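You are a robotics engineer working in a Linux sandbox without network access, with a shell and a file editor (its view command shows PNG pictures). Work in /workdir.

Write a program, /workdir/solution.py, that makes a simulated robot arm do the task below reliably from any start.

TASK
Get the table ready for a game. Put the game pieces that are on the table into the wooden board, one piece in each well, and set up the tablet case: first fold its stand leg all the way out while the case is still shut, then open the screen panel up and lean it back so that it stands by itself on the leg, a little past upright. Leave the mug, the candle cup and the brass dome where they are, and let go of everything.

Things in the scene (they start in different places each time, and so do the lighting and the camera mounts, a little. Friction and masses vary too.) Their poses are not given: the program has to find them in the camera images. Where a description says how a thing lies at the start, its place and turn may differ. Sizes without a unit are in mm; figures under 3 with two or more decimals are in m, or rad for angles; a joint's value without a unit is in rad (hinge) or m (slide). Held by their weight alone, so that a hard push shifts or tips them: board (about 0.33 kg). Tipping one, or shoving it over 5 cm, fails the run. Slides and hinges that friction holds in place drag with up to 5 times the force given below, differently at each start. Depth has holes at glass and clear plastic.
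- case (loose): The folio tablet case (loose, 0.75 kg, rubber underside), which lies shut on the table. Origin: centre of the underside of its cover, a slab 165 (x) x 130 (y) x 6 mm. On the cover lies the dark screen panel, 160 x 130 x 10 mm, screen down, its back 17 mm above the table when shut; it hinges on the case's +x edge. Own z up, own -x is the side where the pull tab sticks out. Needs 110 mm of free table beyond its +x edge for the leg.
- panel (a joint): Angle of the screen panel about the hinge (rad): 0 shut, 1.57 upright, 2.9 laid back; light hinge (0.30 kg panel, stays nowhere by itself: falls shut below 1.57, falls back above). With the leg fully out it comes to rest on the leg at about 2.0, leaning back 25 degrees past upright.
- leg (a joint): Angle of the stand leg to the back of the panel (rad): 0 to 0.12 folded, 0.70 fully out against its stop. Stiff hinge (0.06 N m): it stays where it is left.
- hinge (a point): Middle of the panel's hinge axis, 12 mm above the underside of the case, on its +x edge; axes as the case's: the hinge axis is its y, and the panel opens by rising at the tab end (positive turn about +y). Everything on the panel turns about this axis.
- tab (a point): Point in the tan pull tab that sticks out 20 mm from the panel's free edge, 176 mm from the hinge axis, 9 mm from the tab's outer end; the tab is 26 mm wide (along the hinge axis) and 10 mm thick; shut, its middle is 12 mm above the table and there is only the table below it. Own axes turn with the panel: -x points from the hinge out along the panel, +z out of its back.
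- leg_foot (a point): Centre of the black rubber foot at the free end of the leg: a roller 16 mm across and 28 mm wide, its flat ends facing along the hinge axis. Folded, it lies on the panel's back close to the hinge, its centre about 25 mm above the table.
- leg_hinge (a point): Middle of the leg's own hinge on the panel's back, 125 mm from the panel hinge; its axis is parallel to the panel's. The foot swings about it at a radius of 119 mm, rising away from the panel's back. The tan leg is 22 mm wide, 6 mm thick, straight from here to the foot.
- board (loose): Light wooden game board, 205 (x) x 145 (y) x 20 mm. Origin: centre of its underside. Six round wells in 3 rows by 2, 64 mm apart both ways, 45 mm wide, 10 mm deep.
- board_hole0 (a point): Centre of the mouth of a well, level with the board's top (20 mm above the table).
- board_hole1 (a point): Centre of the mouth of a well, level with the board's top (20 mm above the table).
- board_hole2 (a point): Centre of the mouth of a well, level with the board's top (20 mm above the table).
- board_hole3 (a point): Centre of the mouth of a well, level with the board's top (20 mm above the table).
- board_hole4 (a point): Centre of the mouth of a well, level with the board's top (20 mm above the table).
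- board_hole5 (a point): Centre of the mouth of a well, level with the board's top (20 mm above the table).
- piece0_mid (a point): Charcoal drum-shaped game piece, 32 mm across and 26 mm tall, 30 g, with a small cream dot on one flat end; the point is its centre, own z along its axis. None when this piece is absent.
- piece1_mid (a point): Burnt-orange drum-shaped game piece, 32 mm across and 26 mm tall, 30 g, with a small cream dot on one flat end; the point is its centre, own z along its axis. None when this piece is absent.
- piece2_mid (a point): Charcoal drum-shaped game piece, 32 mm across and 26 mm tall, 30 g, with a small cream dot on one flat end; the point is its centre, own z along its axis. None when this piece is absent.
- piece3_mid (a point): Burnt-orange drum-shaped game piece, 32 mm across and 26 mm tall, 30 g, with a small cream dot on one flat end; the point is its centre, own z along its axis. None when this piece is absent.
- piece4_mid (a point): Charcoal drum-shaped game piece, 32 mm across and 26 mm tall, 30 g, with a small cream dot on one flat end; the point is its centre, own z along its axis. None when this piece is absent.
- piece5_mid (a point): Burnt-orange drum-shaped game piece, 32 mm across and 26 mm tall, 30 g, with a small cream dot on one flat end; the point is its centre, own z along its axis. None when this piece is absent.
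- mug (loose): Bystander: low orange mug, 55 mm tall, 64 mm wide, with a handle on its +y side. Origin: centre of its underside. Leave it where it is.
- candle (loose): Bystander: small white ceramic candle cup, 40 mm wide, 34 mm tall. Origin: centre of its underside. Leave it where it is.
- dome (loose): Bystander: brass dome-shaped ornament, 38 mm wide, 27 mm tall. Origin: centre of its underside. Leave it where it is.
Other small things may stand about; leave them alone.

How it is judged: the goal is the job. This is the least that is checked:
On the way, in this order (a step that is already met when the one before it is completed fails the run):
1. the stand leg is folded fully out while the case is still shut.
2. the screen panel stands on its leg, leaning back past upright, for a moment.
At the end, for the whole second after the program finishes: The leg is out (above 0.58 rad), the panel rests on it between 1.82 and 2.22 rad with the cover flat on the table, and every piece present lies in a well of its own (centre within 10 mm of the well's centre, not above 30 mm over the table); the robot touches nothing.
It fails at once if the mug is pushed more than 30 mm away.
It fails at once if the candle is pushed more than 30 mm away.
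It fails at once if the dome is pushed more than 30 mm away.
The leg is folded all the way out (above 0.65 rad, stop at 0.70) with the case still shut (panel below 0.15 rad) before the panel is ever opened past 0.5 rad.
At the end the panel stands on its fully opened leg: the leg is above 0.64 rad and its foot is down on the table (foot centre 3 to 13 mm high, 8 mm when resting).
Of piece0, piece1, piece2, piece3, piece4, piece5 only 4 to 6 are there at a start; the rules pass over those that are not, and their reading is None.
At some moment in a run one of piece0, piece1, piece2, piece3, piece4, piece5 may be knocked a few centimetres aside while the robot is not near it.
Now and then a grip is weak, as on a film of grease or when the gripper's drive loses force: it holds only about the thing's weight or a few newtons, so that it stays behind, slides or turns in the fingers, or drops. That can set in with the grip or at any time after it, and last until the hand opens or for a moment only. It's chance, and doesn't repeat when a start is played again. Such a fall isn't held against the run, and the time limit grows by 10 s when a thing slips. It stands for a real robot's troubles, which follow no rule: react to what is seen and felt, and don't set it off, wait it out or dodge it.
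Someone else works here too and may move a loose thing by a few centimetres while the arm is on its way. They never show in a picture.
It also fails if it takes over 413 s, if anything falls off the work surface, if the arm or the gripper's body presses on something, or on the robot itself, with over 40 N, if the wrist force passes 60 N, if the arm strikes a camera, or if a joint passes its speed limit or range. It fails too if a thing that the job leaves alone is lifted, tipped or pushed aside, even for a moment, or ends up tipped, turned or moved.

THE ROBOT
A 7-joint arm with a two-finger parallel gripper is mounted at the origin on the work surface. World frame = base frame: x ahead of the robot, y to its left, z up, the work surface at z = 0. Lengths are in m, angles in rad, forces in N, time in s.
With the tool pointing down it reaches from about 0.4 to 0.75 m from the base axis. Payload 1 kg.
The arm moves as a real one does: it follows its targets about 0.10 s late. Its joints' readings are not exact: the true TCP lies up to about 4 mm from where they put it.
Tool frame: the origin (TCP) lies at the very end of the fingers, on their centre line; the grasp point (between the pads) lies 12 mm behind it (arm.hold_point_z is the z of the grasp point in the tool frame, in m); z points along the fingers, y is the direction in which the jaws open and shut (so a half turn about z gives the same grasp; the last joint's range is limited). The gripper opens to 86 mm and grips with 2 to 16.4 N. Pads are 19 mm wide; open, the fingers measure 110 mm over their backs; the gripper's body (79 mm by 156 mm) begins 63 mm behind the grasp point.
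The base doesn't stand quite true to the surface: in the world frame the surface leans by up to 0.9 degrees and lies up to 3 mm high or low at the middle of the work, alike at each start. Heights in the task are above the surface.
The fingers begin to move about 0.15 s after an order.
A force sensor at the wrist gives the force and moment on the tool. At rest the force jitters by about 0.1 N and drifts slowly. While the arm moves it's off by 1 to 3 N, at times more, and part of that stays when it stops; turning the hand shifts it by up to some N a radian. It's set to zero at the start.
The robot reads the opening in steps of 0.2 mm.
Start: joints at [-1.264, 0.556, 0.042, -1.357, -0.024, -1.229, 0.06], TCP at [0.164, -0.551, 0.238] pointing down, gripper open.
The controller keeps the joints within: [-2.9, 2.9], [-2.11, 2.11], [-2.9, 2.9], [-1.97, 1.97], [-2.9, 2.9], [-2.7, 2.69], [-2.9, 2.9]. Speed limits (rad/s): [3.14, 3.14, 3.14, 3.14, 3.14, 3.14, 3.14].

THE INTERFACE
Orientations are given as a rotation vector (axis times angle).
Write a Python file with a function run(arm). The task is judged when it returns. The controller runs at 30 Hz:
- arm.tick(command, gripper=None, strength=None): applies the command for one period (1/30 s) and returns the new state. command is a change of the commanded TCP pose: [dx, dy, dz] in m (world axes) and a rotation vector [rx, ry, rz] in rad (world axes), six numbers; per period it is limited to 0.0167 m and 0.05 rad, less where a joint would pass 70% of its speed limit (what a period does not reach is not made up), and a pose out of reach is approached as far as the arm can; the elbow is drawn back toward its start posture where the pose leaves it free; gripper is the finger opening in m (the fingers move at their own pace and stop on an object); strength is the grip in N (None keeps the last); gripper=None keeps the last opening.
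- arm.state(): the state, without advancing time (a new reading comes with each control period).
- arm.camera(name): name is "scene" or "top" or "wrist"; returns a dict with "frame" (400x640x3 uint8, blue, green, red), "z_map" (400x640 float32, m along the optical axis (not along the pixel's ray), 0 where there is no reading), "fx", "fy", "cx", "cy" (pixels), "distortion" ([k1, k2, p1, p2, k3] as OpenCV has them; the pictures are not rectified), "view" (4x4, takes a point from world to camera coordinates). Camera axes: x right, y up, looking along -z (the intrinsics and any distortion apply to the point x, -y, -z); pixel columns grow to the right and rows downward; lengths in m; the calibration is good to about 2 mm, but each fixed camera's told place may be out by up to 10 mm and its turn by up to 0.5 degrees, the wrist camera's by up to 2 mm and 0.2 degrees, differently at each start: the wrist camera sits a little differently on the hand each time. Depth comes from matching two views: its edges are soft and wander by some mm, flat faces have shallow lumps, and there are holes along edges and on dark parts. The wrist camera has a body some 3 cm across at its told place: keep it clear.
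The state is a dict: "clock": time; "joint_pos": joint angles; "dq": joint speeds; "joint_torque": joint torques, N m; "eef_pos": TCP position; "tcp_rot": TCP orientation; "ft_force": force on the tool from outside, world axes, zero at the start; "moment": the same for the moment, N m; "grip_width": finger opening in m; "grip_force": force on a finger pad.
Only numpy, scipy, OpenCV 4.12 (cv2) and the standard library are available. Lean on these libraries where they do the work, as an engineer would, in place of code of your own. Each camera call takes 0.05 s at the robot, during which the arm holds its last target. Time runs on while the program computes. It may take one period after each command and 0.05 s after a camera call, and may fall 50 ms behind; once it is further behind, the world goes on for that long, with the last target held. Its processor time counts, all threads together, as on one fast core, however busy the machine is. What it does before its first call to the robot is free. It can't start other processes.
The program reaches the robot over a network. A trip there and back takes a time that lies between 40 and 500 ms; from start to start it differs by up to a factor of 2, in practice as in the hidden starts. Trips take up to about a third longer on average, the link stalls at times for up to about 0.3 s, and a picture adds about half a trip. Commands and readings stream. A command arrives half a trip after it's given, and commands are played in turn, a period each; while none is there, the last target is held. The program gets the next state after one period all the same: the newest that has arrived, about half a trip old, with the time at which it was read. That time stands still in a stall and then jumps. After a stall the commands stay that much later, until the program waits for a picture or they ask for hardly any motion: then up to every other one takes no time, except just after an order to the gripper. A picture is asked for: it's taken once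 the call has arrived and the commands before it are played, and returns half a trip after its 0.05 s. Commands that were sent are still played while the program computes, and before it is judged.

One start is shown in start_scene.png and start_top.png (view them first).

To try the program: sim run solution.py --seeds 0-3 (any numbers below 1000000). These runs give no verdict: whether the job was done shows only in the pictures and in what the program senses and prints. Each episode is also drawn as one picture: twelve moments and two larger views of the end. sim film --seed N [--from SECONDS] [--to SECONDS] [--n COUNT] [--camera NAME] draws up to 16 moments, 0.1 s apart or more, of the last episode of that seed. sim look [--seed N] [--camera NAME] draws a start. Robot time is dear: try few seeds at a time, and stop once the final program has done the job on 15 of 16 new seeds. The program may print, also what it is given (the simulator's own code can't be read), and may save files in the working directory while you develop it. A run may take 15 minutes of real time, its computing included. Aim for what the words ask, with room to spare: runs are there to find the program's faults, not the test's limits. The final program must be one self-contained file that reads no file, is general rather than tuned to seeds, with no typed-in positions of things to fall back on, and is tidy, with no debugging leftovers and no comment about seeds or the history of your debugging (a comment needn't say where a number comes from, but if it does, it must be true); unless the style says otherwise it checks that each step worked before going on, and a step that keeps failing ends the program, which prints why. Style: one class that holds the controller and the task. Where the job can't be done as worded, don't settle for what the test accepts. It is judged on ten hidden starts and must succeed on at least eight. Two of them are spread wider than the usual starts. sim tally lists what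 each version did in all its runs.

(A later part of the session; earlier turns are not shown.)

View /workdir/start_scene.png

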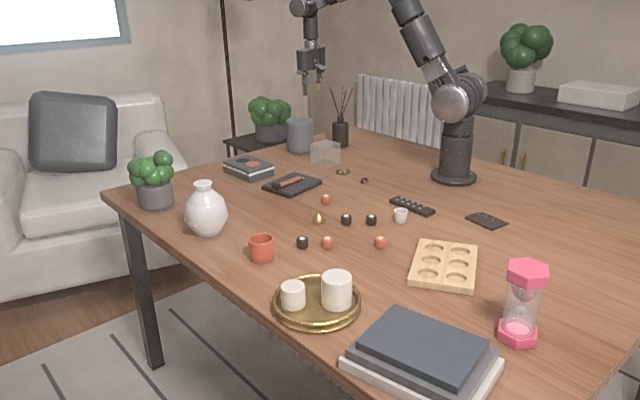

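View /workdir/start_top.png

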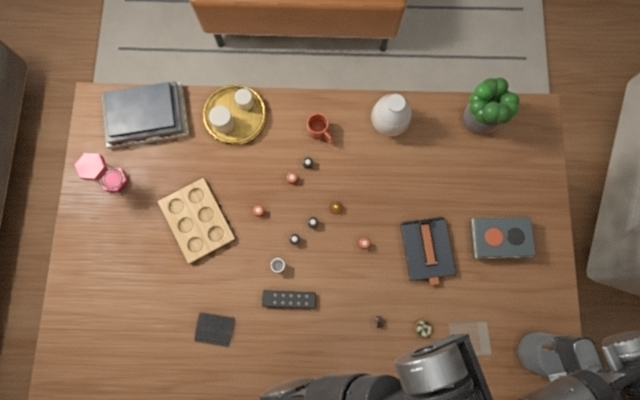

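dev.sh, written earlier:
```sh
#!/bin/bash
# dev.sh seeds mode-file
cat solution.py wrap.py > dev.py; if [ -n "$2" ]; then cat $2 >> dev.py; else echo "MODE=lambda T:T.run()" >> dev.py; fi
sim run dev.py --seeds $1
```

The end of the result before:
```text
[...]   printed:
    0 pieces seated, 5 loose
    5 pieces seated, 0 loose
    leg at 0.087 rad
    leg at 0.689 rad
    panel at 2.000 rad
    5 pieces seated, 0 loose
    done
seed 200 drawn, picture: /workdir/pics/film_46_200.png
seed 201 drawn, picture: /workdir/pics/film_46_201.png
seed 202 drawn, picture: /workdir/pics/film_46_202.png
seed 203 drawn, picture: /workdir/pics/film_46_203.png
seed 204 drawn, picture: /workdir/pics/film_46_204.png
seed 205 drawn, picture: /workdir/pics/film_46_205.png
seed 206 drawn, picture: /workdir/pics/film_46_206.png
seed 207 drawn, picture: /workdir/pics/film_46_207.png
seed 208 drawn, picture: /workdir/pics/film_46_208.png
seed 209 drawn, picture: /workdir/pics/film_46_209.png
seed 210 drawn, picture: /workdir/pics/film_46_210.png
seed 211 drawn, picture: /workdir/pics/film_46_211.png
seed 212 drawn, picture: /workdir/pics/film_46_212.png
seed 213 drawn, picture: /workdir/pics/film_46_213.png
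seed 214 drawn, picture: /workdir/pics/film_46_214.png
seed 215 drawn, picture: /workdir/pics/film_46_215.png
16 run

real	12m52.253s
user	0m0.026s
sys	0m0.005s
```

```bash
cd /workdir; python3 -c "
import cv2,numpy as np
I=[cv2.imread(f'pics/film_46_{s}.png')[675:] for s in range(200,216)]
I=[cv2.putText(cv2.resize(i,None,fx=.75,fy=.75,interpolation=cv2.INTER_AREA),str(200+k),(380,30),0,1,(0,255,255),2) for k,i in enumerate(I)]
for n in (0,1): cv2.imwrite(f'm{n}.png',np.vstack([np.hstack(I[8*n+2*r:8*n+2*r+2]) for r in range(4)]))"; sim tally | tail -20
```

View /workdir/m0.png

View /workdir/m1.png

View /workdir/pics/film_46_204.png

```text
version 1, probe.py: 1 runs, on seeds 1; peak wrist force 1 N, highest fall 0 mm, largest shift of a thing to be left alone 0 mm
version 2, dev.py: 4 runs, on seeds 2-5; peak wrist force 4 N, highest fall 0 mm, largest shift of a thing to be left alone 0 mm
version 3, dev.py: 2 runs, on seeds 2,5; peak wrist force 12 N, highest fall 0 mm, largest shift of a thing to be left alone 0 mm
version 4, dev.py: 2 runs, on seeds 2,5; peak wrist force 9 N, highest fall 0 mm, largest shift of a thing to be left alone 0 mm
version 5, dev.py: 4 runs, on seeds 2-4,6; peak wrist force 10 N, highest fall 0 mm, largest shift of a thing to be left alone 0 mm
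version 6, dev.py: 4 runs, on seeds 4,7-9; peak wrist force 8 N, highest fall 0 mm, largest shift of a thing to be left alone 0 mm
version 7, dev.py: 2 runs, on seeds 5,8; peak wrist force 9 N, highest fall 37 mm, largest shift of a thing to be left alone 0 mm
version 8, dev.py: 1 runs, on seeds 5; peak wrist force 8 N, highest fall 30 mm, largest shift of a thing to be left alone 0 mm
version 9, solution.py: 8 runs, on seeds 100-107; peak wrist force 18 N, highest fall 1 mm, largest shift of a thing to be left alone 0 mm
version 10, dev.py: 2 runs, on seeds 104,106; peak wrist force 7 N, highest fall 0 mm, largest shift of a thing to be left alone 0 mm
version 11, solution.py as it stands: 16 runs, on seeds 200-215; peak wrist force 10 N, highest fall 1 mm, largest shift of a thing to be left alone 2 mm
```

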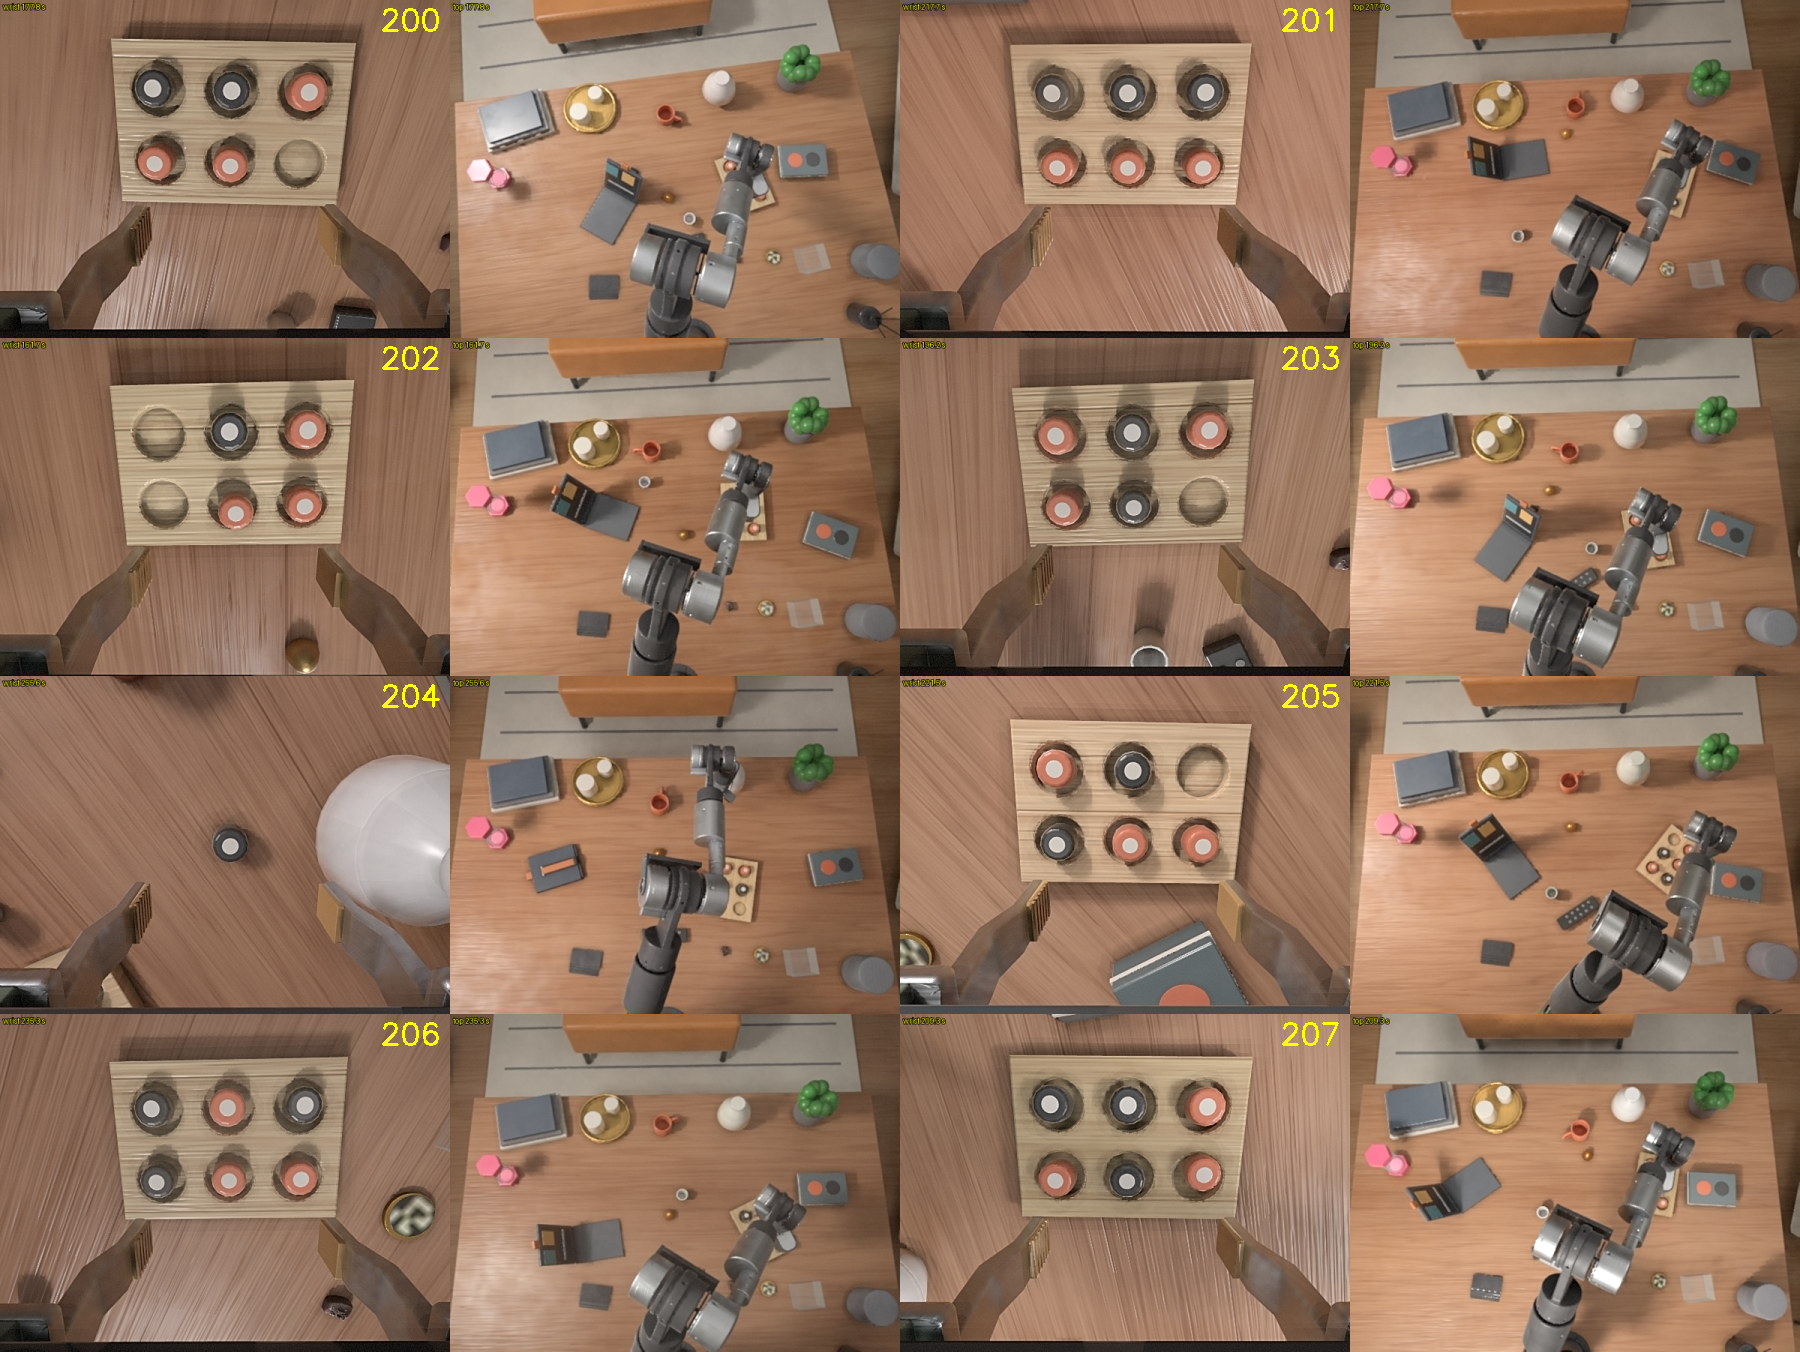

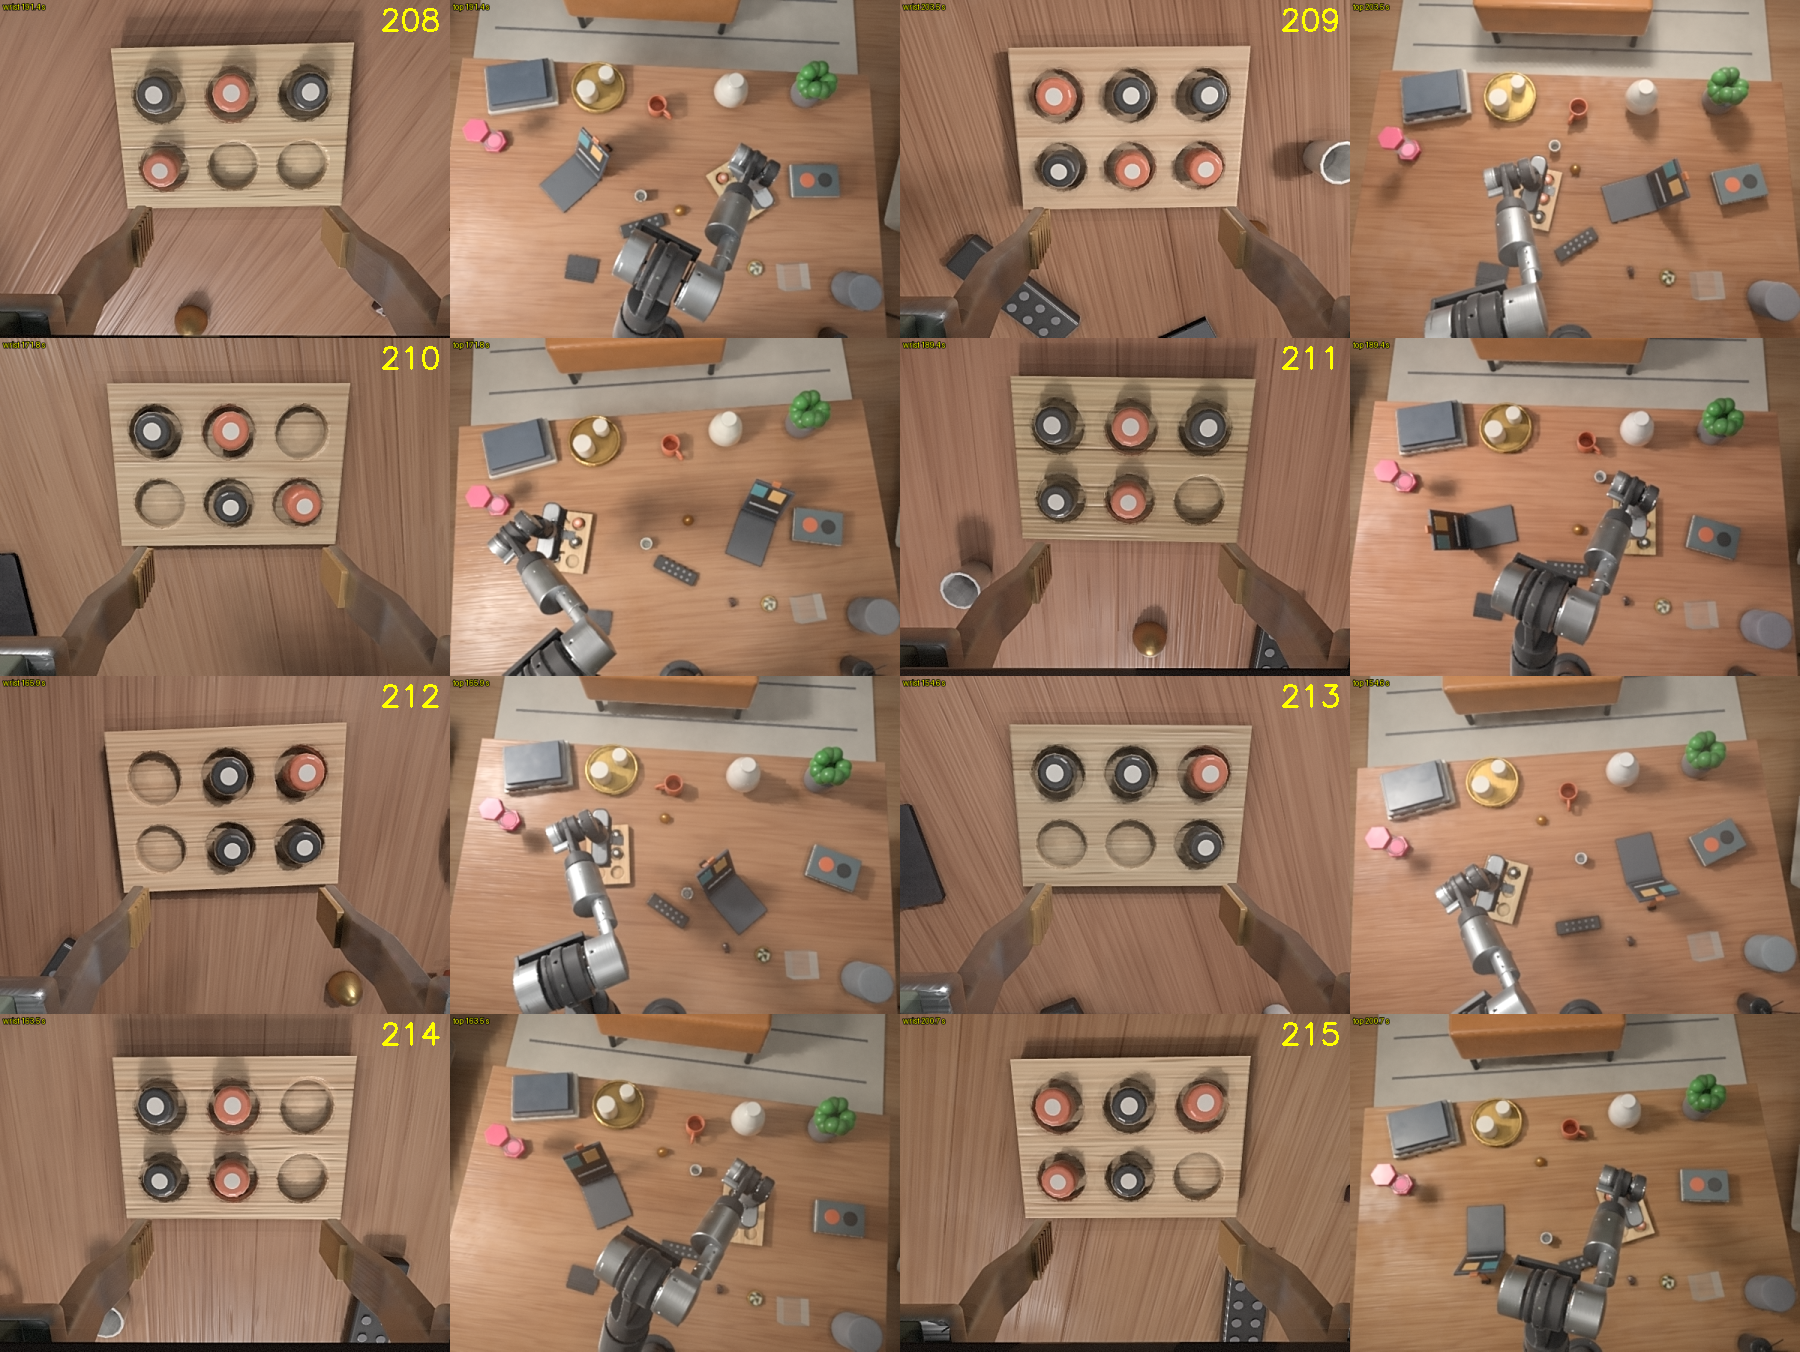

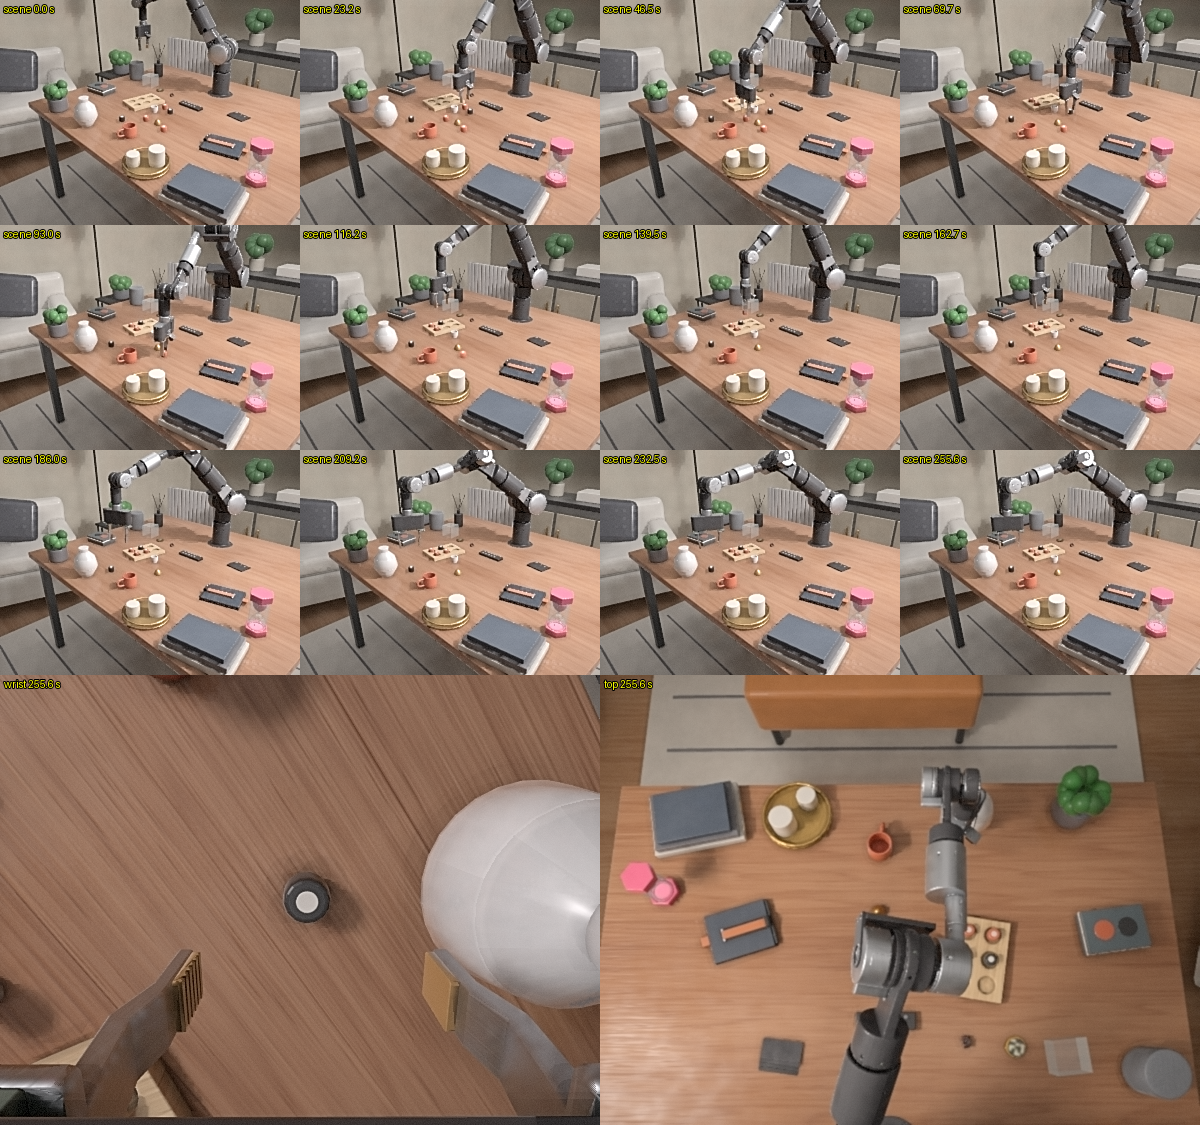

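```bash
cd /workdir; sim film --seed 206 --from 50 --to 110 --n 16 --camera wrist; sim film --seed 206 --from 0 --to 235 --n 2 --camera top; python3 -c "
import cv2,glob,os
for f in sorted(glob.glob('pics/part_*'),key=os.path.getmtime)[-2:]:print(f,cv2.imread(f).shape)"
```

```text
picture: /workdir/pics/part_4_206.png
picture: /workdir/pics/part_5_206.png
pics/part_4_206.png (900, 1200, 3)
pics/part_5_206.png (450, 1200, 3)
```

View /workdir/pics/part_4_206.png

```bash
cd /workdir; cat > a18.py <<'E'
import subprocess,cv2,numpy as np
T={200:177,201:217,202:161,203:196,204:255,205:221,206:235,207:209,208:191,209:203,210:171,211:189,212:165,213:154,214:163,215:200}
out=[]
for s,t in T.items():
    p=subprocess.run(f'sim film --seed {s} --from 0 --to {t} --n 2 --camera scene',shell=True,capture_output=True,text=True).stdout.split()[-1]
    im=cv2.imread(p).astype(int);a,b=im[:,:600],im[:,600:]
    d=np.clip(128+2*(b-a),0,255).astype(np.uint8)[150:340,140:500]
    out.append(cv2.putText(cv2.resize(d,None,fx=1.3,fy=1.3),str(s),(5,20),0,.7,(0,255,255),2));print(s,p)
cv2.imwrite('m.png',np.vstack([np.hstack(out[4*r:4*r+4]) for r in range(4)]))
E
python3 a18.py
```

View /workdir/m.png

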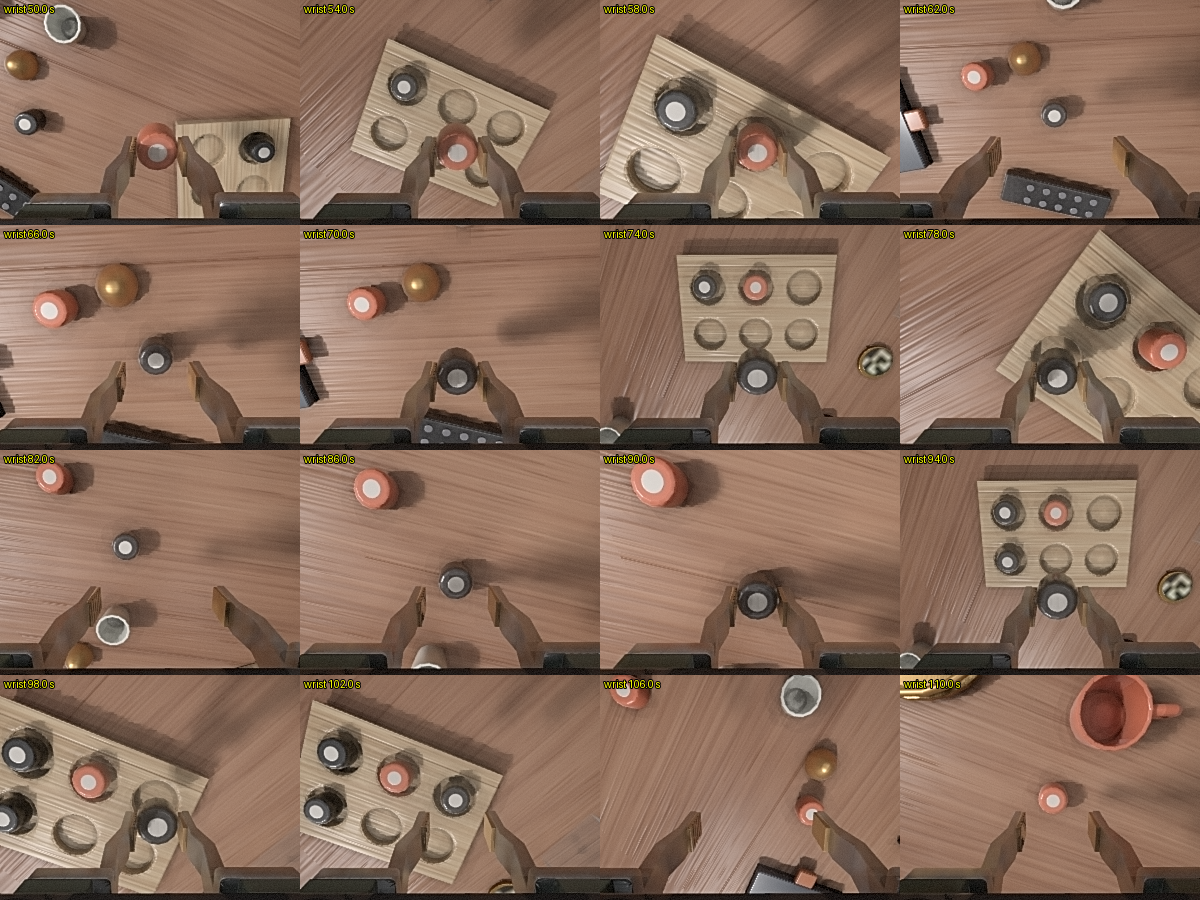

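```text
200 /workdir/pics/part_6_200.png
201 /workdir/pics/part_7_201.png
202 /workdir/pics/part_8_202.png
203 /workdir/pics/part_9_203.png
204 /workdir/pics/part_10_204.png
205 /workdir/pics/part_11_205.png
206 /workdir/pics/part_12_206.png
207 /workdir/pics/part_13_207.png
208 /workdir/pics/part_14_208.png
209 /workdir/pics/part_15_209.png
210 /workdir/pics/part_16_210.png
211 /workdir/pics/part_17_211.png
212 /workdir/pics/part_18_212.png
213 /workdir/pics/part_19_213.png
214 /workdir/pics/part_20_214.png
215 /workdir/pics/part_21_215.png
```

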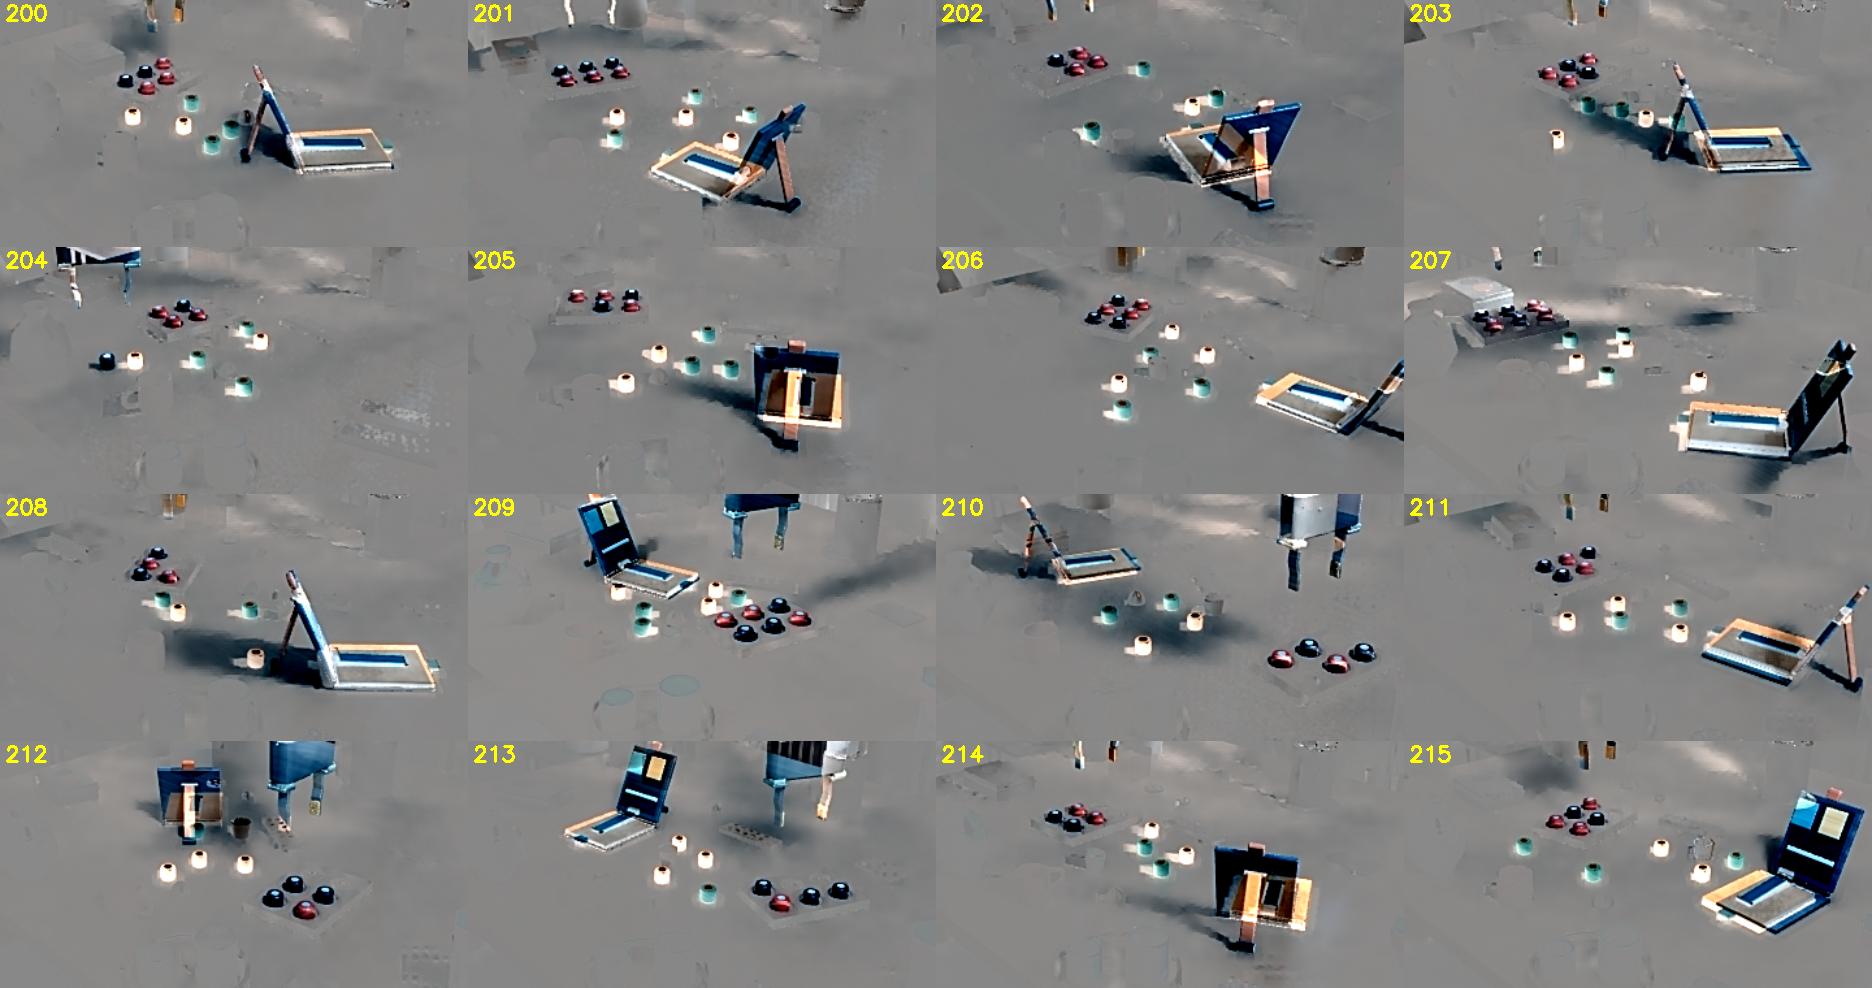

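```bash
cd /workdir; sim film --seed 215 --from 20 --to 125 --n 16 --camera wrist;  sim film --seed 215 --from 47.6 --to 49 --n 2 --camera scene; python3 -c "
import cv2,numpy as np
im=cv2.imread('pics/part_23_215.png').astype(int);a,b=im[:,:600],im[:,600:]
w=np.s_[190:290,310:440]
cv2.imwrite('m.png',cv2.resize(np.hstack([a[w],b[w],np.clip(128+2*(b-a),0,255)[w]]).astype(np.uint8),None,fx=4,fy=4))"
```

View /workdir/pics/part_22_215.png

View /workdir/m.png

```text
picture: /workdir/pics/part_22_215.png
picture: /workdir/pics/part_23_215.png
```

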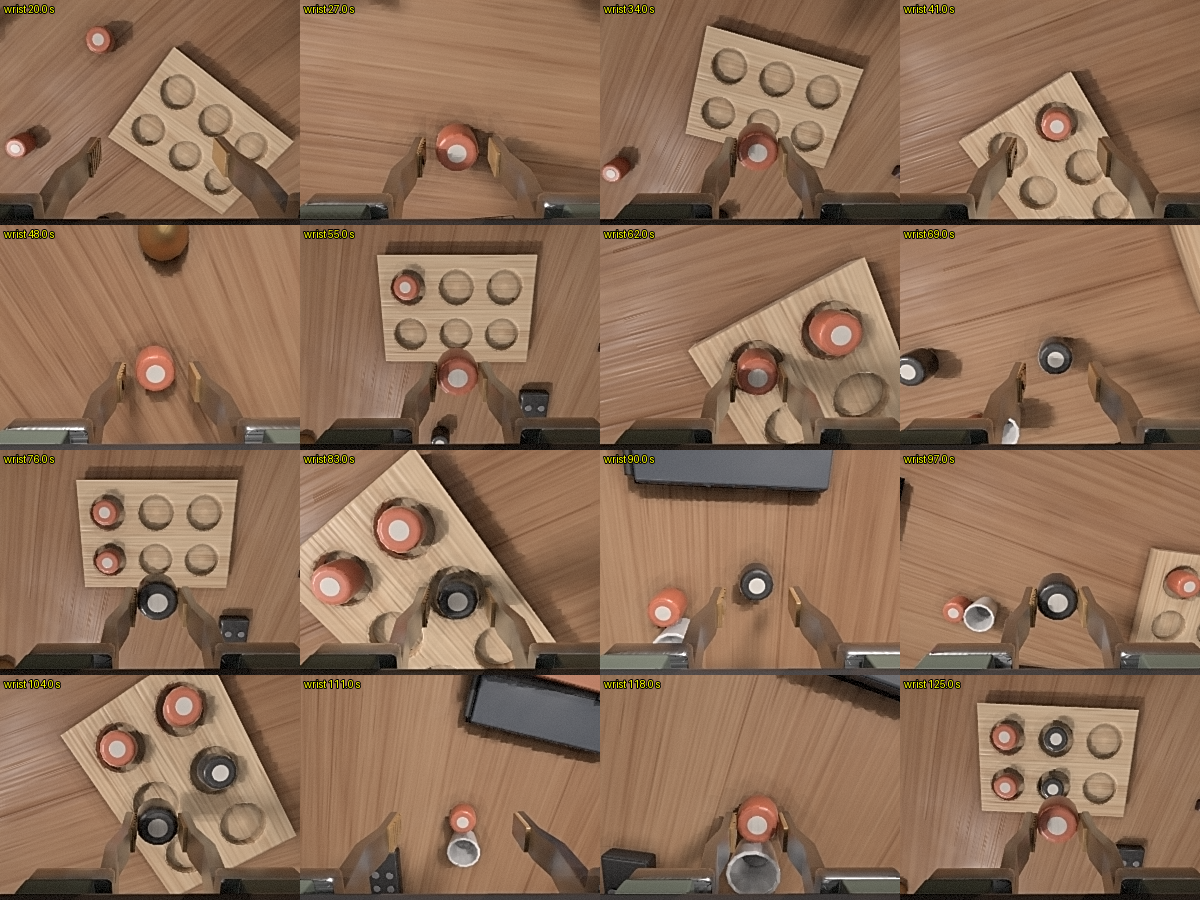

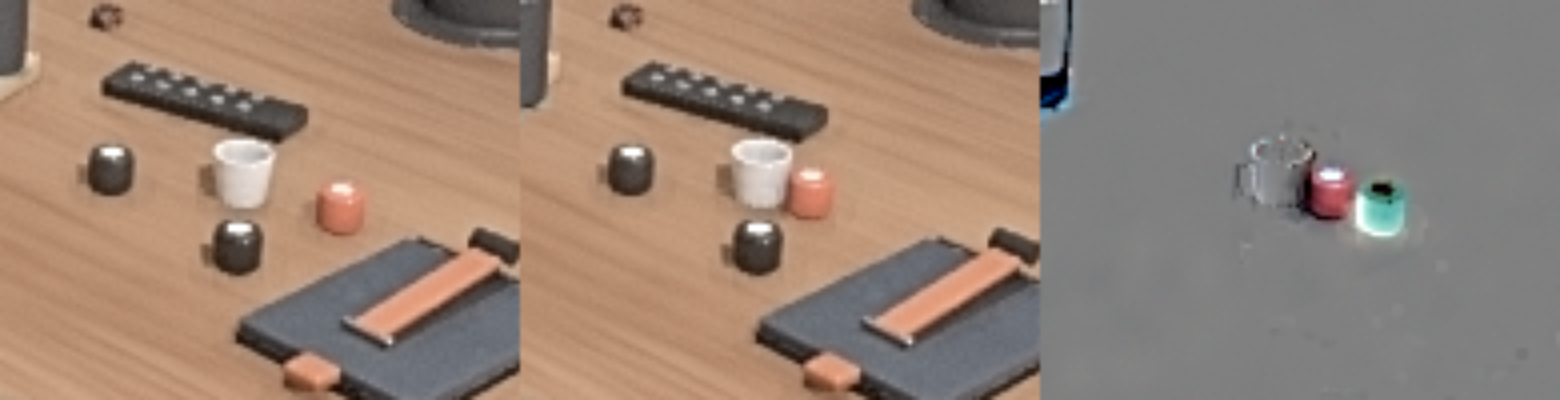

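```bash
cd /workdir; p=$(sim film --seed 215 --from 50 --to 130 --n 2 --camera scene | awk '{print $2}'); python3 -c "
import cv2,numpy as np
im=cv2.imread('$p').astype(int);a,b=im[:,:600],im[:,600:]
w=np.s_[190:290,310:440]
cv2.imwrite('pics/candle.png',cv2.resize(np.hstack([a[w],b[w],np.clip(128+2*(b-a),0,255)[w]]).astype(np.uint8),None,fx=4,fy=4))"
rm -rf a[0-9]*.py an*.py kin.py off.py prev.py probe.py dev.py dev.sh wrap.py m_*.py m*.png old data __pycache__
grep -n -i "seed\|debug\|open(\|pickle" solution.py; wc -l solution.py; sim tally | tail -1; ls
```

View /workdir/pics/candle.png

```text
845 solution.py
version 11, solution.py as it stands: 16 runs, on seeds 200-215; peak wrist force 10 N, highest fall 1 mm, largest shift of a thing to be left alone 2 mm
pics
solution.py
start_scene.png
start_top.png
```

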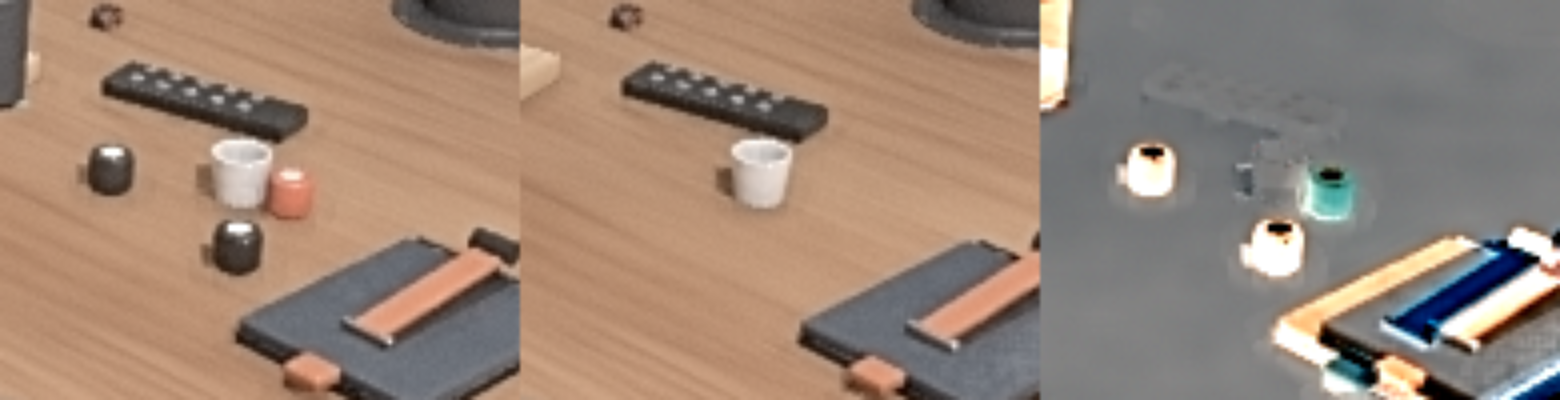

